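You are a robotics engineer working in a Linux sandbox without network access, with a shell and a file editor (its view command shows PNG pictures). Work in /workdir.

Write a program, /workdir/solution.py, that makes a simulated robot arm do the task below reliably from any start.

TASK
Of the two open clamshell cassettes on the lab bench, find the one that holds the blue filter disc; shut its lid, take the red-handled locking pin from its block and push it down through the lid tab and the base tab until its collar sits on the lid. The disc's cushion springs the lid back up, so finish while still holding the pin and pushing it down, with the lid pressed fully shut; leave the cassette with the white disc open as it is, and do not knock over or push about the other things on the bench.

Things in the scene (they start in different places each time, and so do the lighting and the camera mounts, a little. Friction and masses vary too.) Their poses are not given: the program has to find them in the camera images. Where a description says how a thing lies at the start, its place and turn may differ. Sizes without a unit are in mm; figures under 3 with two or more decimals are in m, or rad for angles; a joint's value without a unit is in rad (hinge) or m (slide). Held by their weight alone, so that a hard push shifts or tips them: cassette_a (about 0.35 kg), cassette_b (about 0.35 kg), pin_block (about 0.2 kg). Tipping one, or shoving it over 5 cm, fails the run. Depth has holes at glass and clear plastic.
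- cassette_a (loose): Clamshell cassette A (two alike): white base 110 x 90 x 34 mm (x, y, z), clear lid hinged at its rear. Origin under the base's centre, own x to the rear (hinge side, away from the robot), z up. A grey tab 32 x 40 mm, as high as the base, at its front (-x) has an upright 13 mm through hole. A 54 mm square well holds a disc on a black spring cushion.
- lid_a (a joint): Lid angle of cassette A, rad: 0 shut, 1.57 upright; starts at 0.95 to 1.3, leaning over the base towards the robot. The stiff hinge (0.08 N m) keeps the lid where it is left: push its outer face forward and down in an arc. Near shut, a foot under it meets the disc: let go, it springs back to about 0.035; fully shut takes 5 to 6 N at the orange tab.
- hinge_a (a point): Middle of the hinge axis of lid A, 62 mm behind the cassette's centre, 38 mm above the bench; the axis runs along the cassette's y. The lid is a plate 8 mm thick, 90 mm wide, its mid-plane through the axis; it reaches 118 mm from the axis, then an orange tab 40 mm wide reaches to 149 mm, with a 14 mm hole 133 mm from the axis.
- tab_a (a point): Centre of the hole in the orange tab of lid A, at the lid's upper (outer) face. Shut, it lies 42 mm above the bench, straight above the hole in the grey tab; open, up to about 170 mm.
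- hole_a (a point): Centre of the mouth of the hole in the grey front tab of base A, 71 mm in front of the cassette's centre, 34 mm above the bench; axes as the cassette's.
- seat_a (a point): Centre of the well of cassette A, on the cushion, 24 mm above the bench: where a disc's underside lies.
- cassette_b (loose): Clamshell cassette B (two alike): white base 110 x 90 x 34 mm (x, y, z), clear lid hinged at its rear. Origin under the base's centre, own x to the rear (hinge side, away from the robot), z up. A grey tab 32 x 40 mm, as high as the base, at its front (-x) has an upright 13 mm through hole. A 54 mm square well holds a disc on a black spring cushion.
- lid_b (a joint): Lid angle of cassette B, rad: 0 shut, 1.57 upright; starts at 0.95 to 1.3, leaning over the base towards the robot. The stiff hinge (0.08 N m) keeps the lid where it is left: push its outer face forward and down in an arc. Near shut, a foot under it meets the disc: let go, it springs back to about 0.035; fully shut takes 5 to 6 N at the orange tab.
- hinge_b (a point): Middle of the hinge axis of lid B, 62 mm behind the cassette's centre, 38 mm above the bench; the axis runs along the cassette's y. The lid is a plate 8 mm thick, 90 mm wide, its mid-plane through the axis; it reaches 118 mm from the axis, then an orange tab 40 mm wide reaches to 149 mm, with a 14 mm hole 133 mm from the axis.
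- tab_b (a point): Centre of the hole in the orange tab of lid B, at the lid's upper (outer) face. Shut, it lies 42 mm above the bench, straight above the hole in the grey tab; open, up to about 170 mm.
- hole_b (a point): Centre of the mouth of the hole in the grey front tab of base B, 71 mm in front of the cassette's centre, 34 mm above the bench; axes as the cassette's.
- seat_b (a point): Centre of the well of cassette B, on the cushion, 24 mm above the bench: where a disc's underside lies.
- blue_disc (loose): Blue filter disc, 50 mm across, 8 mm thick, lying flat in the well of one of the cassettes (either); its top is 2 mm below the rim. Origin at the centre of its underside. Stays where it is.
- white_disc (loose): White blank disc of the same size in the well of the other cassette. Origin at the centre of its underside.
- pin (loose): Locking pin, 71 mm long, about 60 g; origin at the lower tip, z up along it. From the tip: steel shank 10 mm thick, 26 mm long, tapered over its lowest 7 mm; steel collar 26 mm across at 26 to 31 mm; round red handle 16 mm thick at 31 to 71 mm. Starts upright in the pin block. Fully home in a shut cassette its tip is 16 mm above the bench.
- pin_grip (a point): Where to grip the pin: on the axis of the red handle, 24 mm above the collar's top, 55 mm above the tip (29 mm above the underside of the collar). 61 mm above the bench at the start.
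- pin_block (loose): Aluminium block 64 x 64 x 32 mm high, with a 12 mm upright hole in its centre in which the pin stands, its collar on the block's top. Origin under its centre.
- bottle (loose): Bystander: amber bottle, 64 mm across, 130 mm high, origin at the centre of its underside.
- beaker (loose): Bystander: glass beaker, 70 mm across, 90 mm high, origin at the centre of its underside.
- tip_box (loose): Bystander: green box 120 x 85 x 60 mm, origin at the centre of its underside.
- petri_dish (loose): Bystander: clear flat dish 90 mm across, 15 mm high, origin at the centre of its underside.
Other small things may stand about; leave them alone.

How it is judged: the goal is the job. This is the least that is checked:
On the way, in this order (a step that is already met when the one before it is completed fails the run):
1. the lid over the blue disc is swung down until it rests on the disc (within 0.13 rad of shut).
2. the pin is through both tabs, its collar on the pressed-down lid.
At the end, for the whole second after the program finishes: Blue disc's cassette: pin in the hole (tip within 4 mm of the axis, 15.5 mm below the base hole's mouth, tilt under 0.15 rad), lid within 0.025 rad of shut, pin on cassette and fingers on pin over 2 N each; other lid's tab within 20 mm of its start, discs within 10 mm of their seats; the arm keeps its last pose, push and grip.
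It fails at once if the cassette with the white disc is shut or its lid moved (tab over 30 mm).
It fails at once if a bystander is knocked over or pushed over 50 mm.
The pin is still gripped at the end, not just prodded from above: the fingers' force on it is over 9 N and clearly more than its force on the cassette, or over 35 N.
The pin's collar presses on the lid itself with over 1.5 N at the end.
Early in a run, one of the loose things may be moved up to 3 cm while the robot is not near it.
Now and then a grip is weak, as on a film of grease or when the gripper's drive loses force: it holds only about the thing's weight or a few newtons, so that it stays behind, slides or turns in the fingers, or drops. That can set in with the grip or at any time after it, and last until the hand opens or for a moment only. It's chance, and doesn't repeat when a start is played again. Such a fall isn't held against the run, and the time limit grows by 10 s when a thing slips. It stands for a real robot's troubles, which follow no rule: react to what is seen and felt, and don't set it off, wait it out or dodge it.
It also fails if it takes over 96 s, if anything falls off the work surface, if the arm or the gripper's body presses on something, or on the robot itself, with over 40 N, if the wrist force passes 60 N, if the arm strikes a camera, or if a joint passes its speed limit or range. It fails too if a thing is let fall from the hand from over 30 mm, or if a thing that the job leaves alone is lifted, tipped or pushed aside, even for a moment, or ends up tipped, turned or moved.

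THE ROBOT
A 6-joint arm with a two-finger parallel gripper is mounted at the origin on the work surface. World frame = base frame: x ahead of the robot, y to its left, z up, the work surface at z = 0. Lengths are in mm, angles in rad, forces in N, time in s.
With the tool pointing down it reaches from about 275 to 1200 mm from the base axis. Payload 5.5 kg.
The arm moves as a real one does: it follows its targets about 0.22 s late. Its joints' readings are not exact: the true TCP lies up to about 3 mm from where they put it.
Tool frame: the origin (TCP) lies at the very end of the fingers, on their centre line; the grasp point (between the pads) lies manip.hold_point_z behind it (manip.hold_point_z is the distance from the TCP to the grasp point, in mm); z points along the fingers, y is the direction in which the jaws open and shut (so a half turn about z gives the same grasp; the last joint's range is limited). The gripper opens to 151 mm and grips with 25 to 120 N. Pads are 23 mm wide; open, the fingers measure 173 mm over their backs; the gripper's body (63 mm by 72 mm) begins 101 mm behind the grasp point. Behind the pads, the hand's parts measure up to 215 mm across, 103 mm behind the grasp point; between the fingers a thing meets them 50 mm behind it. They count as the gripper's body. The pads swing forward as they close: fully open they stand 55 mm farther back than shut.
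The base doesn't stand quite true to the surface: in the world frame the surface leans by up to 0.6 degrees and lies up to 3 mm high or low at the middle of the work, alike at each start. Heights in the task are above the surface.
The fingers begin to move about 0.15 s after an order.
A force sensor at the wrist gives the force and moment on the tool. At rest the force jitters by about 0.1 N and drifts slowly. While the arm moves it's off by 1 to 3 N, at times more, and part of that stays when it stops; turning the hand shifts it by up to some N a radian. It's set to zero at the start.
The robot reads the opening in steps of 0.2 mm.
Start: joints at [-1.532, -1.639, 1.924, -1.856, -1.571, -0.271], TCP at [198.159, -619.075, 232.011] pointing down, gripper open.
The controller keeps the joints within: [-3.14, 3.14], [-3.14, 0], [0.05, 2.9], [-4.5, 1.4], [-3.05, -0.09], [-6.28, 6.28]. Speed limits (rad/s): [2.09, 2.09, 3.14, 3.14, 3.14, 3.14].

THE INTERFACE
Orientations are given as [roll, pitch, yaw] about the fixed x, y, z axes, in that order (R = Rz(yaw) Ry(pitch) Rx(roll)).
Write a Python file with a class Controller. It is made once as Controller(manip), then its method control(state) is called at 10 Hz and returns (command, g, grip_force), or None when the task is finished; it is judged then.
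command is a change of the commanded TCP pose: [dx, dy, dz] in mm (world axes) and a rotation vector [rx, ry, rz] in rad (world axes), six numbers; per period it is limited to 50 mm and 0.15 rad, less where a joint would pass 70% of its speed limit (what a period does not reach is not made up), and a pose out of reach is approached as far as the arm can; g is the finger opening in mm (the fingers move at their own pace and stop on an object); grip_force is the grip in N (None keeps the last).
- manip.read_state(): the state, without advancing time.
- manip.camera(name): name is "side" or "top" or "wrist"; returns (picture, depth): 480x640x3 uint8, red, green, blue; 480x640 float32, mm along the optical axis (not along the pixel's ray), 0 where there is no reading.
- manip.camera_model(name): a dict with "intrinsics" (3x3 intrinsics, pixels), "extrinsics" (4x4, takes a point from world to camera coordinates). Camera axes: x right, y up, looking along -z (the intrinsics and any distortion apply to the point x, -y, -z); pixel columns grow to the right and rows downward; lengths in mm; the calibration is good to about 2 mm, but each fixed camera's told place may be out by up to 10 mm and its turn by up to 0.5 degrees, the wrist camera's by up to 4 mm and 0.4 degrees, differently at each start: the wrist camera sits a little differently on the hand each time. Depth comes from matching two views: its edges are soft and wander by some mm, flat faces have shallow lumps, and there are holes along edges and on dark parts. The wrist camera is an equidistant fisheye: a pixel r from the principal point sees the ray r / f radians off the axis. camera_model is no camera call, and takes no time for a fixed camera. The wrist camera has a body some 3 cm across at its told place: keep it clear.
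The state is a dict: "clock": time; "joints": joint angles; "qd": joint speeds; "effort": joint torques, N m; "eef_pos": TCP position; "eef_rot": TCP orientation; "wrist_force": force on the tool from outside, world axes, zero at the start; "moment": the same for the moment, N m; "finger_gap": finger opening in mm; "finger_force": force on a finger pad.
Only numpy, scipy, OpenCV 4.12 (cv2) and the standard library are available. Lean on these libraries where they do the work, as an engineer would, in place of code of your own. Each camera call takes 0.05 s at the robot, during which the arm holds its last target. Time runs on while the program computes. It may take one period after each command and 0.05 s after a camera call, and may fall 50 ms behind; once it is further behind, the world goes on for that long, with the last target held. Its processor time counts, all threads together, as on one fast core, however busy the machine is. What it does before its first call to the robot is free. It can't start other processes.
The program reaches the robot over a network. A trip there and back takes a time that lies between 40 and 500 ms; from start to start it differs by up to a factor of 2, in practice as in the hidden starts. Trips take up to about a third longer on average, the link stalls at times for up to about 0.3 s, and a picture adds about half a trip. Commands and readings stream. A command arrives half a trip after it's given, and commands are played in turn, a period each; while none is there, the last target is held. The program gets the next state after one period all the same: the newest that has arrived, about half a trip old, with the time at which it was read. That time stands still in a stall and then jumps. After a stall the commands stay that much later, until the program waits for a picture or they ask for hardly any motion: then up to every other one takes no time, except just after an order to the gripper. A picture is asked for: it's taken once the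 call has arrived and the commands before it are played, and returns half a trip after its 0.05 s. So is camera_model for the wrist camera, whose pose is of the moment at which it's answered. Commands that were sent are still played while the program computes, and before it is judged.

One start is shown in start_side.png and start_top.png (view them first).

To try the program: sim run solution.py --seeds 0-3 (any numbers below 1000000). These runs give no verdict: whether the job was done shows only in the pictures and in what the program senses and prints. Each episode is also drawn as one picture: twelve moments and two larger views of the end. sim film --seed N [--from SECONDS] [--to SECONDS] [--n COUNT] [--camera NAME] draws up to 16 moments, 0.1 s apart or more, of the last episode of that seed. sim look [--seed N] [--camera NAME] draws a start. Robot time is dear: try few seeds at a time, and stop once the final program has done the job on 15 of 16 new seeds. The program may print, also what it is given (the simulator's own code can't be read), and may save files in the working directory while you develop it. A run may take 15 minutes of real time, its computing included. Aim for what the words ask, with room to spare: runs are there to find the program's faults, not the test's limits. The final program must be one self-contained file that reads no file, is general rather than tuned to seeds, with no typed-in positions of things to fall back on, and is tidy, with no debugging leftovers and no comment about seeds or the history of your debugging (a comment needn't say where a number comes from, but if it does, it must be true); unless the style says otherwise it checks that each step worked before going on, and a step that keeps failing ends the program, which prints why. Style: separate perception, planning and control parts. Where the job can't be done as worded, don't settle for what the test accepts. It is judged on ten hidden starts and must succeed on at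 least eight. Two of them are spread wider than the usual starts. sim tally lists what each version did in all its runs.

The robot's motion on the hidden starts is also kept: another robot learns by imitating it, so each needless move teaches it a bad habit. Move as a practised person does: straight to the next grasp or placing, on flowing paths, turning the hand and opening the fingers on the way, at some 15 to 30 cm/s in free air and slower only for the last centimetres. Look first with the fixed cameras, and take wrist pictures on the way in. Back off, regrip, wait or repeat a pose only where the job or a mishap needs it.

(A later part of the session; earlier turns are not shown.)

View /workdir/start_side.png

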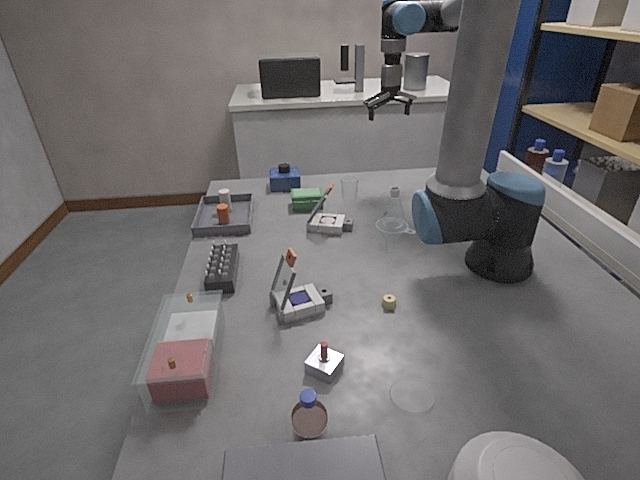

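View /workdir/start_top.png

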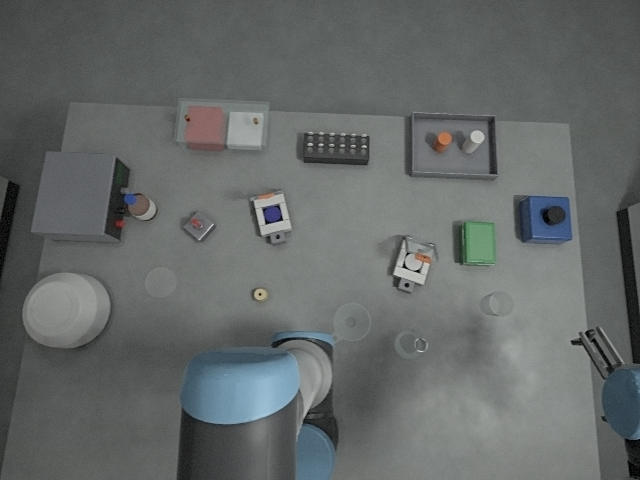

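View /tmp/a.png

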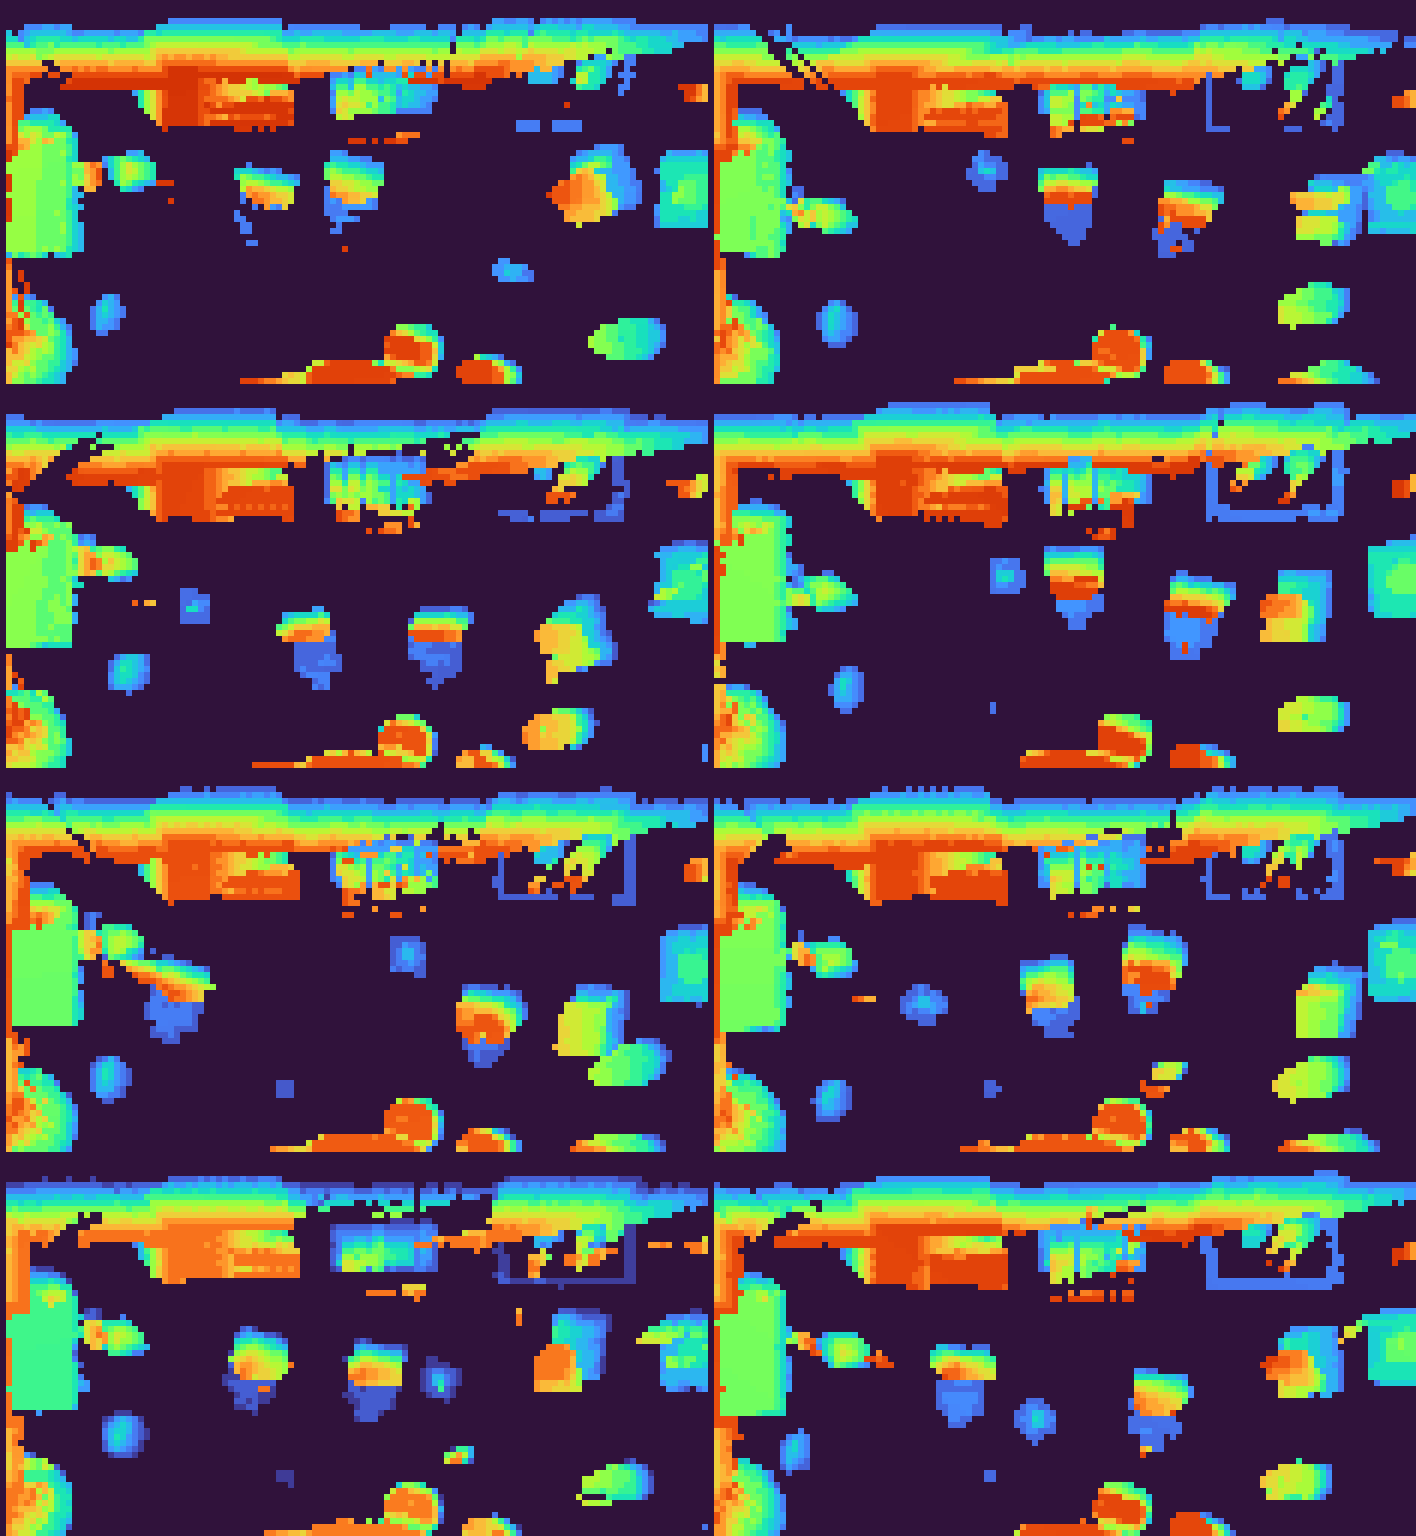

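```bash
cd /workdir; cat > /tmp/a.py <<'E'
import sys;sys.path[:0]=['/tmp','/workdir']
from t import *
import solution as S
src=open('solution.py').read()
for w in (1,.5,.25,.1):
  g={'__name__':'solution'};exec(src.replace('np.r_[(pixels @ CIRCLE.T).max(0) - extent,','np.r_[%g*((pixels @ CIRCLE.T).max(0) - extent),'%w),g)
  print(w)
  for n,f in enumerate(sorted(glob.glob('data/ex_*'))):
    log,views,mp,mr,K=pickle.load(open(f,'rb'));L=Lens(K,True)
    for tag,im,dep,rot,org,st in views:
        v=View(im,dep,L,rot,org);R=Ro.from_euler('xyz',st['eef_rot']).as_matrix();p=st['eef_pos'];t=time.time()
        if tag in('pin','around'):
            q=g['measure_free_pin'](v,p);print('  ',tag,q.tip,q.to_tool(p,R).tip)
        if tag in('around','gripped','hole') and (n==0 or tag!='hole'):
            h=g['measure_held_pin'](v,p,R,Pin(np.array([0,0,37.]),-UP));print('  ',tag,'held',h.tip,round(h.slant,3))
            if w==1 and tag=='gripped':
                P=max(red_patches(v),key=lambda p:len(p.surface));Q=(P.surface-p)@R;Q=Q[abs(Q[:,1])<3]
                print([ (z,round(float(np.median(Q[abs(Q[:,2]-z)<2,0])),1)) for z in range(-26,6,4) if (abs(Q[:,2]-z)<2).any()])
E
python3 /tmp/a.py
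```

```text
1
   pin [626.94 120.78   3.81] [ -1.56  -7.88 123.46]
   around [626.61 120.46   3.51] [ 1.44  1.   38.64]
   around held [ 1.01  0.   38.65] -0.007
   gripped held [-0.17  0.   38.52] -0.036
[(-26, 9.0), (-22, 9.0), (-18, 9.4), (-14, 9.3), (-10, 9.5), (-6, 9.7), (-2, 9.9), (2, 9.6)]
   hole held [-0.39  0.   38.51] -0.042
   pin [ 459.58 -315.95    1.6 ] [ -8.67   1.99 126.18]
   around [ 459.65 -316.09    1.68] [ 3.06  0.78 37.89]
   around held [ 0.56  0.   37.76] -0.048
   gripped held [ 0.11  0.   37.23] -0.058
[(-26, 11.3), (-22, 11.0), (-18, 11.1), (-14, 11.0), (-10, 10.9), (-6, 10.6), (-2, 10.7)]
0.5
   pin [626.95 120.88   3.82] [ -1.54  -7.98 123.45]
   around [626.67 120.41   3.52] [ 1.5   1.05 38.63]
   around held [ 2.24  0.   38.64] 0.014
   gripped held [ 1.07  0.   38.53] -0.011
   hole held [ 0.91  0.   38.5 ] -0.016
   pin [ 459.66 -314.97    1.65] [ -8.84   1.03 126.13]
   around [ 459.66 -316.01    1.71] [ 3.05  0.7  37.86]
   around held [ 1.2   0.   37.78] -0.036
   gripped held [ 0.93  0.   37.25] -0.041
0.25
   pin [626.97 120.95   3.82] [ -1.52  -8.04 123.45]
   around [626.72 120.27   3.52] [ 1.54  1.19 38.63]
   around held [ 3.35  0.   38.62] 0.034
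   gripped held [ 2.34  0.   38.51] 0.013
   hole held [ 1.81  0.   38.49] 0.002
   pin [ 459.95 -314.19    1.68] [ -8.77   0.2  126.11]
   around [ 459.7  -315.87    1.72] [ 3.05  0.56 37.84]
   around held [ 1.81  0.   37.8 ] -0.025
   gripped held [ 1.83  0.   37.28] -0.024
0.1
   pin [626.98 120.94   3.82] [ -1.51  -8.04 123.45]
   around [626.76 120.09   3.52] [ 1.57  1.37 38.63]
   around held [ 3.83  0.   38.61] 0.042
   gripped held [ 2.8   0.   38.51] 0.021
   hole held [ 2.18  0.   38.49] 0.008
   pin [ 460.55 -313.56    1.71] [ -8.36  -0.57 126.07]
   around [ 460.08 -314.86    1.77] [ 3.15 -0.52 37.8 ]
   around held [ 2.56  0.   37.83] -0.01
   gripped held [ 2.26  0.   37.29] -0.016
```

```bash
cd /workdir; cat > /tmp/ed.py <<'E'
def edit(pairs,f='/workdir/solution.py'):
    s=open(f).read()
    for a,b in pairs:
        assert s.count(a)==1,(s.count(a),a)
        s=s.replace(a,b)
    open(f,'w').write(s)
def between(a,b,f='/workdir/solution.py'):
    s=open(f).read();i=s.index(a);return s[i:s.index(b,i)]
E
cat > /tmp/e.py <<'E'
from ed import *
edit([
('def fit_handle(view, patch, pin_from, guess, spread):','def fit_handle(view, patch, pin_from, guess, spread, outline_weight=1.0):'),
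('np.r_[(pixels @ CIRCLE.T).max(0) - extent,','np.r_[outline_weight * ((pixels @ CIRCLE.T).max(0) - extent),'),
('''np.array([5, 10, 0.15]))
    return held(params) if misfit < 2.0 else None''','''np.array([5, 10, 0.15]),
                                outline_weight=0.3)
    if misfit > 2.0:
        return None
    seen = held(params)
    if np.linalg.norm(seen.tip - expected.tip) < 2.5:
        # The pin has not slipped: the two estimates are about equally good.
        return Pin((seen.tip + expected.tip) / 2, unit(seen.axis + expected.axis))
    return seen'''),
('''TURN_RADIUS = 200.0  # a turn of the hand counts as a path of this radius
''','''POSE_SCALE = np.array([1, 1, 1, 230, 400])  # yaw and lean count as paths of these radii
'''),
('path * [1, 1, 1, TURN_RADIUS, TURN_RADIUS]','path * POSE_SCALE'),
(between('def path_through','def timed'),'''def path_through(start, corners, goal, turn_after=0.0, turn_within=1.0):
    """Hand poses along rounded corners.

    The hand begins to turn after `turn_after` mm and has turned within a share of the way.
    """
    points = rounded([start[:3], *corners, goal[:3]])
    length = max(arc_length(points)[-1], 1e-3)
    begin = min(turn_after / length, turn_within / 2)
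    t = np.clip((np.linspace(0, 1, len(points)) - begin) / (turn_within - begin), 0, 1)
    return np.c_[points, start[3:] + np.outer(t * t * (3 - 2 * t), goal[3:] - start[3:])]


'''),
(between('        path = path_through(start, corners, goal)\n        held_still','        checked'),'        path = path_through(start, corners, goal, turn_after=rise)\n'),
('''            break
    return timed(path)''','''            break
    return timed(path, GENTLE_STOP)'''),
('LYING_LEAN = 0.8\n','LYING_LEAN = 0.8\nGENTLE_STOP = ((0, 40), (50, FREE_SPEED))\n'),
('turn=(0.0, 0.45)','turn_within=0.45'),('turn=(0.0, 0.3)','turn_within=0.3'),
(between('    pose = np.r_[pin.at(PIN_GRIP - 11','def can_lean'),'''    tcp = pin.at(50 - 8 * np.sin(lean)) + (PAD_HALF_WIDTH * np.sin(lean) - 7) * UP
    return np.r_[tcp, np.arctan2(-pin.axis[1], -pin.axis[0]), -lean]


'''),
('''    raise Failure("there is no free place to turn the fallen pin")
''','''    raise Failure("there is no free place to turn the fallen pin")


def plan_turn_over(pin, target):
    """Poses to take a lying pin from straight above and to put it down, with the least wrist twist."""
    take, put = lying_grasp(pin, 0.0), lying_grasp(target, 0.0)
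    turn = wrap(put[3] - take[3])
    midway = wrap(2 * take[3] + turn) / 2
    take[3], put[3] = midway - turn / 2, midway + turn / 2
    put[2] += 2.0
    return take, put
'''),
(between('    def take_pin','    def grasp'),'''    def take_pin(self, near):
        """Grip the pin so that it can be stood in the hole; returns where it was."""
        for _ in range(3):
            pin, view = yield from self.look_at_pin(near)
            if pin.upright:
                yield from self.grasp(pin, pose_for_pin(self.standard_grip, pin.tip, self.arm.pose[3]), straight=38)
                return pin
            farther_off = self.obstacles.without(pin.at(PIN_GRIP), 70).points
            obstacles = Obstacles(np.vstack([farther_off, points_beside(view, pin, 90)]))
            if can_lean_over(pin, obstacles):
                return (yield from self.take_lying_pin(pin))
            near = yield from self.turn_lying_pin(pin, view.bench_z(pin.tip), obstacles)
        raise Failure("the fallen pin cannot be brought into reach")

    def take_lying_pin(self, pin):
        """Lean over a lying pin, measure it again from there, and grip it."""
        goal = lying_grasp(pin, LYING_LEAN)
        yield from self.transfer(goal - np.r_[60 * hand_matrix(goal)[:, 2], 0, 0])
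        pin = measure_free_pin((yield from self.cameras.wrist()), pin.at(PIN_GRIP))
        if pin is None or pin.upright:
            raise Mishap("the lying pin is not where it was expected")
        goal = lying_grasp(pin, LYING_LEAN)
        goal[3] = self.arm.pose[3] + wrap(goal[3] - self.arm.pose[3])
        if abs(goal[3] - self.arm.pose[3]) > 0.6:
            raise Mishap("the lying pin has turned", pin.at(PIN_GRIP))
        yield from self.grasp(pin, goal, straight=25)
        return pin

    def turn_lying_pin(self, pin, bench_z, obstacles):
        """Lay the pin where the hand can lean over it; returns the handle's new place."""
        arm = self.arm
        target = plan_lay_down(pin, bench_z, obstacles)
        take, put = plan_turn_over(pin, target)
        if obstacles.clearance(take, hand_spheres(APPROACH_GAP))[0] < -4:
            raise Failure("the fallen pin lies too close to something to be gripped")
        yield from self.transfer(take + [0, 0, 70, 0, 0])
        yield from self.grasp(pin, take, straight=40)
        yield from self.transfer(put + [0, 0, 50, 0, 0], rise=30)
        yield from arm.follow(plan_approach(arm.pose, put, 20, 30))
        yield from arm.hold(3)
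        yield from self.release()
        return target.at(PIN_GRIP)

'''),
('''        self.held = None
        yield from arm.hold(1)
''','''        self.held = None
'''),
('np.linalg.norm(self.arm.measured()[0][:2] - taken_at[:2]) < 25','np.linalg.norm(self.arm.measured()[0] - taken_at[:3]) < 90'),
(between('    def wrist(self','        return View(picture, depth, self.lens'),'''    def wrist(self, settle=4, tolerance=0.45):
        """Let the arm catch up with its target, take a picture, and zero the force there."""
        yield from self.arm.hold(settle)
        for _ in range(3):
            picture, depth = self.manip.camera("wrist")
            self.arm.state = self.manip.read_state()
            pos, rot = self.arm.measured()
            if np.linalg.norm(pos - self.arm.pose[:3]) < tolerance:
                break
        self.arm.force_zero = np.array(self.arm.state["wrist_force"])
'''),
('''timed(path_through(arm.pose, corners, goal)))
            view = yield from self.cameras.wrist(settle=3)''','''timed(path_through(arm.pose, corners, goal), GENTLE_STOP))
            view = yield from self.cameras.wrist(settle=2, tolerance=3.0)'''),
('        self.hole = None\n','        self.hole = None\n        self.bench_z = None  # at the hole\n'),
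])
E
cd /tmp && python3 e.py; cd /workdir
cat > dbg_tail.py <<'E'

# ---- development wrapper
import pickle,os,functools,inspect
np.set_printoptions(precision=2,suppress=True,linewidth=170)
G=dict(log=[],views=[],arm=None,tag='')
def now(): return G['arm'].state['clock'] if G['arm'] else 0
def _w(name):
    f=globals()[name]
    def g(*a,**k):
        r=f(*a,**k);print('%.1f'%now(),name,'->',r if not hasattr(r,'slant') else (r.tip,r.axis), ('exp',a[3].tip) if name=='measure_held_pin' else '');return r
    globals()[name]=g
for n in ('find_pin_in_block','locate_cassette','locate_lid_hole','measure_free_pin','measure_held_pin','find_stray_pin','can_lean_over'): _w(n)
def _m(cls,name):
    f=getattr(cls,name)
    def g(s,*a,**k):
        G['tag']=name;t=now();r=yield from f(s,*a,**k);A=G['arm']
        print('%.1f-%.1f'%(t,now()),name,r if isinstance(r,(bool,np.bool_)) else '','pose',A.pose,'z %.1f'%A.height,'F',A.force,'gap %.1f ff %.0f'%(A.state['finger_gap'],A.state['finger_force']));return r
    setattr(cls,name,g)
for n in ('shut_lid','grasp','insert_pin','press_home','release'): _m(Job,n)
_m(Arm,'creep_down')
_vi=View.__init__
def vi(s,p,d,l,r,o):
    _vi(s,p,d,l,r,o);G['views'].append((now(),p,d,l.focal,l.centre,l.fisheye,r,o,G['arm'].state))
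View.__init__=vi
_c=Controller.control
def ctl(s,st):
    if s.arm is None:
        s.arm=G['arm']=Arm(st);s.job=Job(s.manip,s.arm);s.commands=s.job.run();G['name']='%d_%d'%tuple(s.job.pin_start[:2]);print('name',G['name'],s.job.cameras.mount_pos)
    G['log'].append((G['tag'],st,s.arm.pose.copy()))
    try: c=_c(s,st)
    except Exception:
        import traceback;print(traceback.format_exc());c=None
    c=inject(s,st,c)
    if c is None:
        if s.job.bench_z is not None and s.job.held is not None: print('tip height %.1f'%(s.job.held.to_world(*s.arm.measured()).tip[2]-s.job.bench_z))
        pickle.dump((G['log'],G['views']),open('/workdir/data/run_%s.pkl'%G['name'],'wb'))
    return c
def inject(s,st,c): return c
Controller.control=ctl
E
cat solution.py dbg_tail.py > dbg.py; sim run dbg.py --seeds 2-4
```

```text
seed 2: ran (24.02 s, 0.13 s of it while the program computed)
  peaks (forces smoothed over 0.04 s; joint_speed as a share of its limit): {'wrist_N': 27.52, 'joint_speed': 0.28}
  printed:
    0.0 locate_cassette -> Cassette(origin=array([601.5 , 180.  ,   9.27]), yaw=np.float64(-0.21), score=0.7233789563179016, lid_angle=1.195515527056874) 
    0.0 find_pin_in_block -> [ 467.55 -313.78   68.71] 
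    name 467_-313 [  88.39   13.85 -221.89]
    6.1 locate_cassette -> Cassette(origin=array([597.  , 181.5 ,  -2.56]), yaw=np.float64(-0.265), score=0.580773115158081, lid_angle=1.2094548273403232) 
    8.7-9.3 creep_down True pose [559.91 191.56  41.12  -0.27   0.  ] z 42.4 F [ 0.23 -0.87  3.8 ] gap 0.0 ff 2
    0.0-9.3 shut_lid  pose [559.91 191.56  41.12  -0.27   0.  ] z 42.4 F [ 0.23 -0.87  3.8 ] gap 0.0 ff 2
    13.1 measure_free_pin -> (array([ 458.03, -316.07,    2.26]), array([0., 0., 1.])) 
    13.1-14.8 grasp  pose [ 458.03 -316.07   39.26   -0.27    0.  ] z 39.8 F [ 0.75 -0.43 10.59] gap 13.4 ff 49
    18.5 measure_held_pin -> (array([-0.21,  0.  , 37.54]), array([ 0.02,  0.  , -1.  ])) ('exp', array([-0., -0., 37.]))
    18.5 locate_lid_hole -> [526.02 199.82  43.49] 
    14.8-20.1 insert_pin  pose [525.47 199.97  75.53  -0.27  -0.02] z 76.7 F [-0.06 -0.21 -0.04] gap 13.4 ff 50
    20.9-22.1 creep_down True pose [525.47 199.97  48.7   -0.27  -0.02] z 50.6 F [-4.32 -0.54 15.38] gap 13.4 ff 52
    20.1-22.4 press_home  pose [525.47 199.97  48.7   -0.27  -0.02] z 50.4 F [-6.66 -0.57 23.27] gap 13.4 ff 53
    Done: the pin is home and pressed down with 23 N.
    tip height 15.8
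seed 3: ran (20.29 s, 0.16 s of it while the program computed)
  peaks (forces smoothed over 0.04 s; joint_speed as a share of its limit): {'wrist_N': 27.75, 'joint_speed': 0.22}
  printed:
    0.0 locate_cassette -> Cassette(origin=array([608.5, -27. ,   6.5]), yaw=np.float64(0.03), score=0.6195034980773926, lid_angle=1.0728738327749774) 
    0.0 find_pin_in_block -> [627.72 113.39  67.95] 
    name 627_113 [  85.39   14.64 -219.87]
    5.3 locate_cassette -> Cassette(origin=array([616.  , -18.  ,  -0.37]), yaw=np.float64(0.045), score=0.5301681756973267, lid_angle=1.0517098209520859) 
    7.8-8.4 creep_down True pose [577.61 -19.73  43.25   0.04   0.  ] z 44.2 F [0.08 0.23 2.18] gap 0.0 ff 1
    0.0-8.4 shut_lid  pose [577.61 -19.73  43.25   0.04   0.  ] z 44.2 F [0.08 0.23 2.18] gap 0.0 ff 1
    10.7 measure_free_pin -> (array([626.28, 120.91,   4.05]), array([0., 0., 1.])) 
    10.7-12.5 grasp  pose [626.28 120.91  41.05   0.04   0.  ] z 41.6 F [-1.14  0.2   7.11] gap 13.4 ff 50
    14.9 measure_held_pin -> (array([-0.23,  0.  , 37.31]), array([ 0.01,  0.  , -1.  ])) ('exp', array([-0., -0., 37.]))
    14.9 locate_lid_hole -> [543.36 -23.11  44.69] 
    12.5-16.4 insert_pin  pose [543.19 -23.12  76.5    0.04  -0.01] z 77.4 F [-0.22 -0.18 -0.11] gap 13.4 ff 50
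    17.2-18.4 creep_down True pose [543.19 -23.12  49.17   0.04  -0.01] z 51.2 F [-2.86  0.69 13.37] gap 13.4 ff 52
    16.4-18.7 press_home  pose [543.19 -23.12  49.17   0.04  -0.01] z 50.9 F [-5.42  1.22 23.04] gap 13.4 ff 53
    Done: the pin is home and pressed down with 23 N.
    tip height 15.4
seed 4: ran (25.23 s, 0.15 s of it while the program computed)
  peaks (forces smoothed over 0.04 s; joint_speed as a share of its limit): {'wrist_N': 31.19, 'joint_speed': 0.23}
  printed:
    0.0 locate_cassette -> Cassette(origin=array([556.5, -38.5, -15.2]), yaw=np.float64(-0.19999999999999998), score=0.6758937239646912, lid_angle=1.1259796968147613) 
    0.0 find_pin_in_block -> [ 554.36 -170.64   46.63] 
    name 554_-170 [  84.99   14.84 -224.68]
    5.4 locate_cassette -> Cassette(origin=array([567.  , -35.5 ,  -0.92]), yaw=np.float64(-0.19999999999999998), score=0.5576753616333008, lid_angle=1.1097930195223396) 
    7.9-8.5 creep_down True pose [529.34 -27.87  42.76  -0.2    0.  ] z 43.9 F [0.01 0.25 2.15] gap 0.0 ff 1
    0.0-8.5 shut_lid  pose [529.34 -27.87  42.76  -0.2    0.  ] z 43.9 F [0.01 0.25 2.15] gap 0.0 ff 1
    10.8 measure_free_pin -> (array([ 558.16, -169.15,    3.7 ]), array([0., 0., 1.])) 
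    10.8-12.5 grasp  pose [ 558.16 -169.15   40.7    -0.2     0.  ] z 41.4 F [-0.28  0.38  6.  ] gap 13.4 ff 50
    15.0 measure_held_pin -> (array([-9.56,  0.  , 36.89]), array([ 0.16, -0.  , -0.99])) ('exp', array([ 0., -0., 37.]))
    15.0 locate_lid_hole -> [493.41 -24.86  44.35] 
    16.8-17.6 creep_down True pose [497.   -25.59  74.65  -0.2   -0.16] z 76.4 F [-2.36  1.14 10.51] gap 13.4 ff 51
    Trying again: the tip met the lid
    19.2 measure_held_pin -> (array([ 1.81,  0.  , 37.87]), array([-0.01, -0.  , -1.  ])) ('exp', array([-9.56,  0.  , 36.89]))
    19.2 locate_lid_hole -> [493.93 -25.51  44.54] 
    12.5-21.0 insert_pin  pose [492.55 -25.23  76.93  -0.2    0.01] z 78.3 F [-0.52  0.11 -0.06] gap 13.4 ff 50
    21.8-23.3 creep_down True pose [492.55 -25.23  49.31  -0.2    0.01] z 51.4 F [-2.27  0.64 11.75] gap 13.4 ff 51
    21.0-23.6 press_home  pose [492.55 -25.23  49.31  -0.2    0.01] z 51.1 F [-4.31  1.25 23.03] gap 13.4 ff 53
    Done: the pin is home and pressed down with 23 N.
    tip height 14.9
seed 2 drawn, picture: /workdir/pics/film_13_2.png
seed 3 drawn, picture: /workdir/pics/film_13_3.png
seed 4 drawn, picture: /workdir/pics/film_13_4.png
3 run
```

```bash
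cd /workdir; cat >> /tmp/t.py <<'E'
def load(name):
    log,vs=pickle.load(open('/workdir/data/run_%s.pkl'%name,'rb'));out=[]
    for t,p,d,f,c,fish,r,o,st in vs:
        v=View(p,d,Lens(np.array([[f[0],0,c[0]],[0,f[1],c[1]],[0,0,1]]),fish),r,o);v.t=t;v.st=st;v.pos=st['eef_pos'];v.R=Ro.from_euler('xyz',st['eef_rot']).as_matrix();out.append(v)
    return log,out
def show(log,t0,t1):
    for tag,st,p in log:
        if t0<=st['clock']<=t1: print(tag,'%.2f'%st['clock'],p,st['eef_pos'],st['wrist_force'],'%.1f %.1f'%(st['finger_gap'],st['finger_force']))
E
cat > /tmp/a.py <<'E'
import sys;sys.path[:0]=['/tmp','/workdir']
from t import *
o=[];o2=[]
for nm in('554_-170','627_113'):
  log,vs=load(nm)
  for v in vs[4:]:
    c=v.picture[190:300,250:320,::-1].astype('u1');m=v.colour_mask('red')[190:300,250:320]
    o.append(c);o2.append(c*m[...,None])
    P=max(red_patches(v),key=lambda p:len(p.surface));Q=(P.surface-v.pos)@v.R;Q=Q[abs(Q[:,1])<3]
    print([ (z,round(float(np.median(Q[abs(Q[:,2]-z)<2,0])),1)) for z in range(-26,6,4) if (abs(Q[:,2]-z)<2).any()])
cv2.imwrite('/tmp/a.png',cv2.resize(np.vstack([np.hstack(o),np.hstack(o2)]),None,fx=5,fy=5,interpolation=0))
show(log,11.5,13.2);show(log,15.6,20)
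E
python3 /tmp/a.py
```

View /tmp/a.png

View /workdir/pics/film_13_3.png

```text
[(-26, 9.0)]
[(-26, 8.8), (-22, 9.1), (-18, 9.0), (-14, 8.9), (-10, 9.4), (-6, 10.1), (-2, 9.9)]
[(-26, 8.6), (-22, 8.1), (-18, 8.1), (-14, 8.1), (-10, 8.0), (-6, 8.2), (-2, 8.3), (2, 8.5)]
grasp 11.50 [626.28 120.91  48.09   0.04   0.  ] [623.21 118.68 104.91] [-0.01  0.14  0.32] 30.0 0.0
grasp 11.60 [626.28 120.91  43.5    0.04   0.  ] [625.11 119.86  90.02] [ 0.17  0.01 -0.28] 30.0 0.0
grasp 11.69 [626.28 120.91  41.05   0.04   0.  ] [625.83 120.41  76.66] [ 0.12  0.4  -0.52] 30.0 0.0
grasp 11.79 [626.28 120.91  41.05   0.04   0.  ] [626.11 120.69  64.52] [-0.86  0.12 -0.93] 30.0 0.0
grasp 11.90 [626.28 120.91  41.05   0.04   0.  ] [626.17 120.82  54.65] [ 0.27  0.02 -0.31] 30.0 0.0
grasp 12.00 [626.28 120.91  41.05   0.04   0.  ] [626.18 120.88  48.33] [-0.03  0.25 -0.84] 30.0 0.0
grasp 12.10 [626.28 120.91  41.05   0.04   0.  ] [626.15 120.9   44.4 ] [-0.31 -0.22 -0.37] 30.0 0.0
grasp 12.20 [626.28 120.91  41.05   0.04   0.  ] [626.18 120.91  42.48] [-0.37 -0.14 -0.27] 30.0 0.0
grasp 12.30 [626.28 120.91  41.05   0.04   0.  ] [626.23 120.91  41.66] [-0.28 -0.06 -0.11] 30.0 0.0
grasp 12.40 [626.28 120.91  41.05   0.04   0.  ] [626.27 120.89  41.31] [-0.34 -0.96  0.62] 15.7 1.8
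grasp 12.50 [626.28 120.91  41.05   0.04   0.  ] [626.77 120.89  41.62] [-1.35  0.05  6.91] 13.4 50.2
insert_pin 12.59 [626.28 120.91  43.83   0.04   0.  ] [626.77 120.89  41.61] [-1.64  0.12  7.33] 13.4 50.4
insert_pin 12.69 [626.28 120.91  52.08   0.04   0.  ] [626.81 120.88  41.61] [-1.7   0.11  7.6 ] 13.4 50.4
insert_pin 12.80 [626.28 120.91  65.86   0.04   0.  ] [626.81 120.88  41.6 ] [-1.71  0.03  7.65] 13.4 50.4
insert_pin 12.89 [626.28 120.91  84.17   0.04  -0.  ] [626.57 120.89  41.76] [ 0.04 -0.13 -1.07] 13.4 49.6
insert_pin 12.99 [626.28 120.91  98.82   0.04  -0.  ] [626.07 120.92  43.49] [-0.12  0.11 -1.63] 13.4 49.6
insert_pin 13.10 [624.28 117.77 108.23   0.04  -0.  ] [626.01 120.91  49.78] [-0.27 -0.23 -1.88] 13.4 49.6
insert_pin 13.20 [617.6  107.31 115.21   0.04  -0.  ] [626.1  120.9   60.33] [-0.65  0.13 -1.83] 13.4 49.6
insert_pin 15.63 [543.19 -23.12  83.69   0.04  -0.01] [540.62 -22.67 111.74] [ 0.6  -0.13 -0.3 ] 13.4 49.6
insert_pin 15.73 [543.19 -23.12  80.91   0.04  -0.01] [541.96 -22.9  104.15] [ 0.38 -0.35 -0.89] 13.4 49.6
insert_pin 15.82 [543.19 -23.12  78.2    0.04  -0.01] [542.56 -23.01  97.82] [-0.27 -0.26 -1.53] 13.4 49.6
insert_pin 15.93 [543.19 -23.12  76.5    0.04  -0.01] [542.87 -23.06  92.04] [-0.03 -0.41 -1.16] 13.4 49.6
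insert_pin 16.03 [543.19 -23.12  76.5    0.04  -0.01] [543.   -23.08  87.1 ] [-0.57 -0.45 -1.47] 13.4 49.6
insert_pin 16.13 [543.19 -23.12  76.5    0.04  -0.01] [543.06 -23.08  83.5 ] [-0.29 -0.18 -1.08] 13.4 49.6
insert_pin 16.23 [543.19 -23.12  76.5    0.04  -0.01] [543.1  -23.09  80.55] [ 0.27 -0.31 -0.49] 13.4 49.6
insert_pin 16.33 [543.19 -23.12  76.5    0.04  -0.01] [543.06 -23.07  78.4 ] [ 0.01 -0.21 -1.08] 13.4 49.6
insert_pin 16.43 [543.19 -23.12  76.5    0.04  -0.01] [543.08 -23.08  77.36] [-0.5  -0.24 -1.01] 13.4 49.6
press_home 16.53 [543.19 -23.12  74.     0.04  -0.01] [543.09 -23.08  76.8 ] [-0.26 -0.08 -0.89] 13.4 49.6
press_home 16.63 [543.19 -23.12  69.4    0.04  -0.01] [543.11 -23.09  76.59] [-0.34 -0.04 -0.83] 13.4 49.6
press_home 16.72 [543.19 -23.12  64.79   0.04  -0.01] [543.11 -23.09  76.51] [-0.24 -0.14 -0.91] 13.4 49.6
press_home 16.83 [543.19 -23.12  60.33   0.04  -0.01] [543.16 -23.11  76.15] [-0.12  0.1  -0.88] 13.4 49.6
press_home 16.93 [543.19 -23.12  57.06   0.04  -0.01] [543.22 -23.13  74.58] [-0.24  0.49 -0.4 ] 13.4 49.6
press_home 17.03 [543.19 -23.12  54.86   0.04  -0.01] [543.21 -23.12  71.53] [-0.13  0.06 -0.28] 13.4 49.6
press_home 17.12 [543.19 -23.12  53.01   0.04  -0.01] [543.19 -23.12  67.98] [-0.02 -0.1  -0.92] 13.4 49.6
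press_home 17.23 [543.19 -23.12  52.01   0.04  -0.01] [543.15 -23.12  63.55] [ 0.   -0.31 -1.21] 13.4 49.6
creep_down 17.33 [543.19 -23.12  52.01   0.04  -0.01] [543.11 -23.09  59.93] [-0.16 -0.3  -1.13] 13.4 49.6
creep_down 17.43 [543.19 -23.12  52.01   0.04  -0.01] [543.1  -23.09  57.03] [-0.35 -0.13 -1.16] 13.4 49.6
creep_down 17.53 [543.19 -23.12  52.01   0.04  -0.01] [543.17 -23.12  54.86] [-0.67 -0.15  0.88] 13.4 49.9
creep_down 17.63 [543.19 -23.12  52.01   0.04  -0.01] [543.21 -23.13  53.42] [-0.61 -0.06  1.9 ] 13.4 50.0
creep_down 17.73 [543.19 -23.12  51.58   0.04  -0.01] [543.25 -23.16  52.71] [-0.75  0.2   2.42] 13.4 50.0
creep_down 17.82 [543.19 -23.12  50.98   0.04  -0.01] [543.29 -23.16  52.43] [-0.88  0.24  2.8 ] 13.4 50.0
creep_down 17.93 [543.19 -23.12  50.51   0.04  -0.01] [543.32 -23.19  52.27] [-0.79  0.19  2.82] 13.4 50.0
creep_down 18.03 [543.19 -23.12  50.31   0.04  -0.01] [543.33 -23.18  52.16] [-0.87  0.08  3.12] 13.4 50.0
creep_down 18.13 [543.19 -23.12  50.17   0.04  -0.01] [543.33 -23.18  51.89] [-0.86 -0.05  3.35] 13.4 50.0
creep_down 18.23 [543.19 -23.12  49.86   0.04  -0.01] [543.35 -23.19  51.54] [-0.75  0.06  3.72] 13.4 50.1
creep_down 18.33 [543.19 -23.12  49.47   0.04  -0.01] [543.56 -23.27  51.28] [-1.9   0.65  9.11] 13.4 51.0
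creep_down 18.43 [543.19 -23.12  49.17   0.04  -0.01] [543.73 -23.34  51.16] [-3.13  0.63 12.47] 13.4 51.5
creep_down 18.53 [543.19 -23.12  49.17   0.04  -0.01] [543.83 -23.38  51.05] [-4.44  0.84 15.75] 13.4 52.0
creep_down 18.63 [543.19 -23.12  49.17   0.04  -0.01] [544.   -23.48  50.95] [-4.89  0.74 18.58] 13.4 52.4
creep_down 18.73 [543.19 -23.12  49.17   0.04  -0.01] [544.22 -23.57  50.86] [-5.7   1.16 22.14] 13.4 52.9
```

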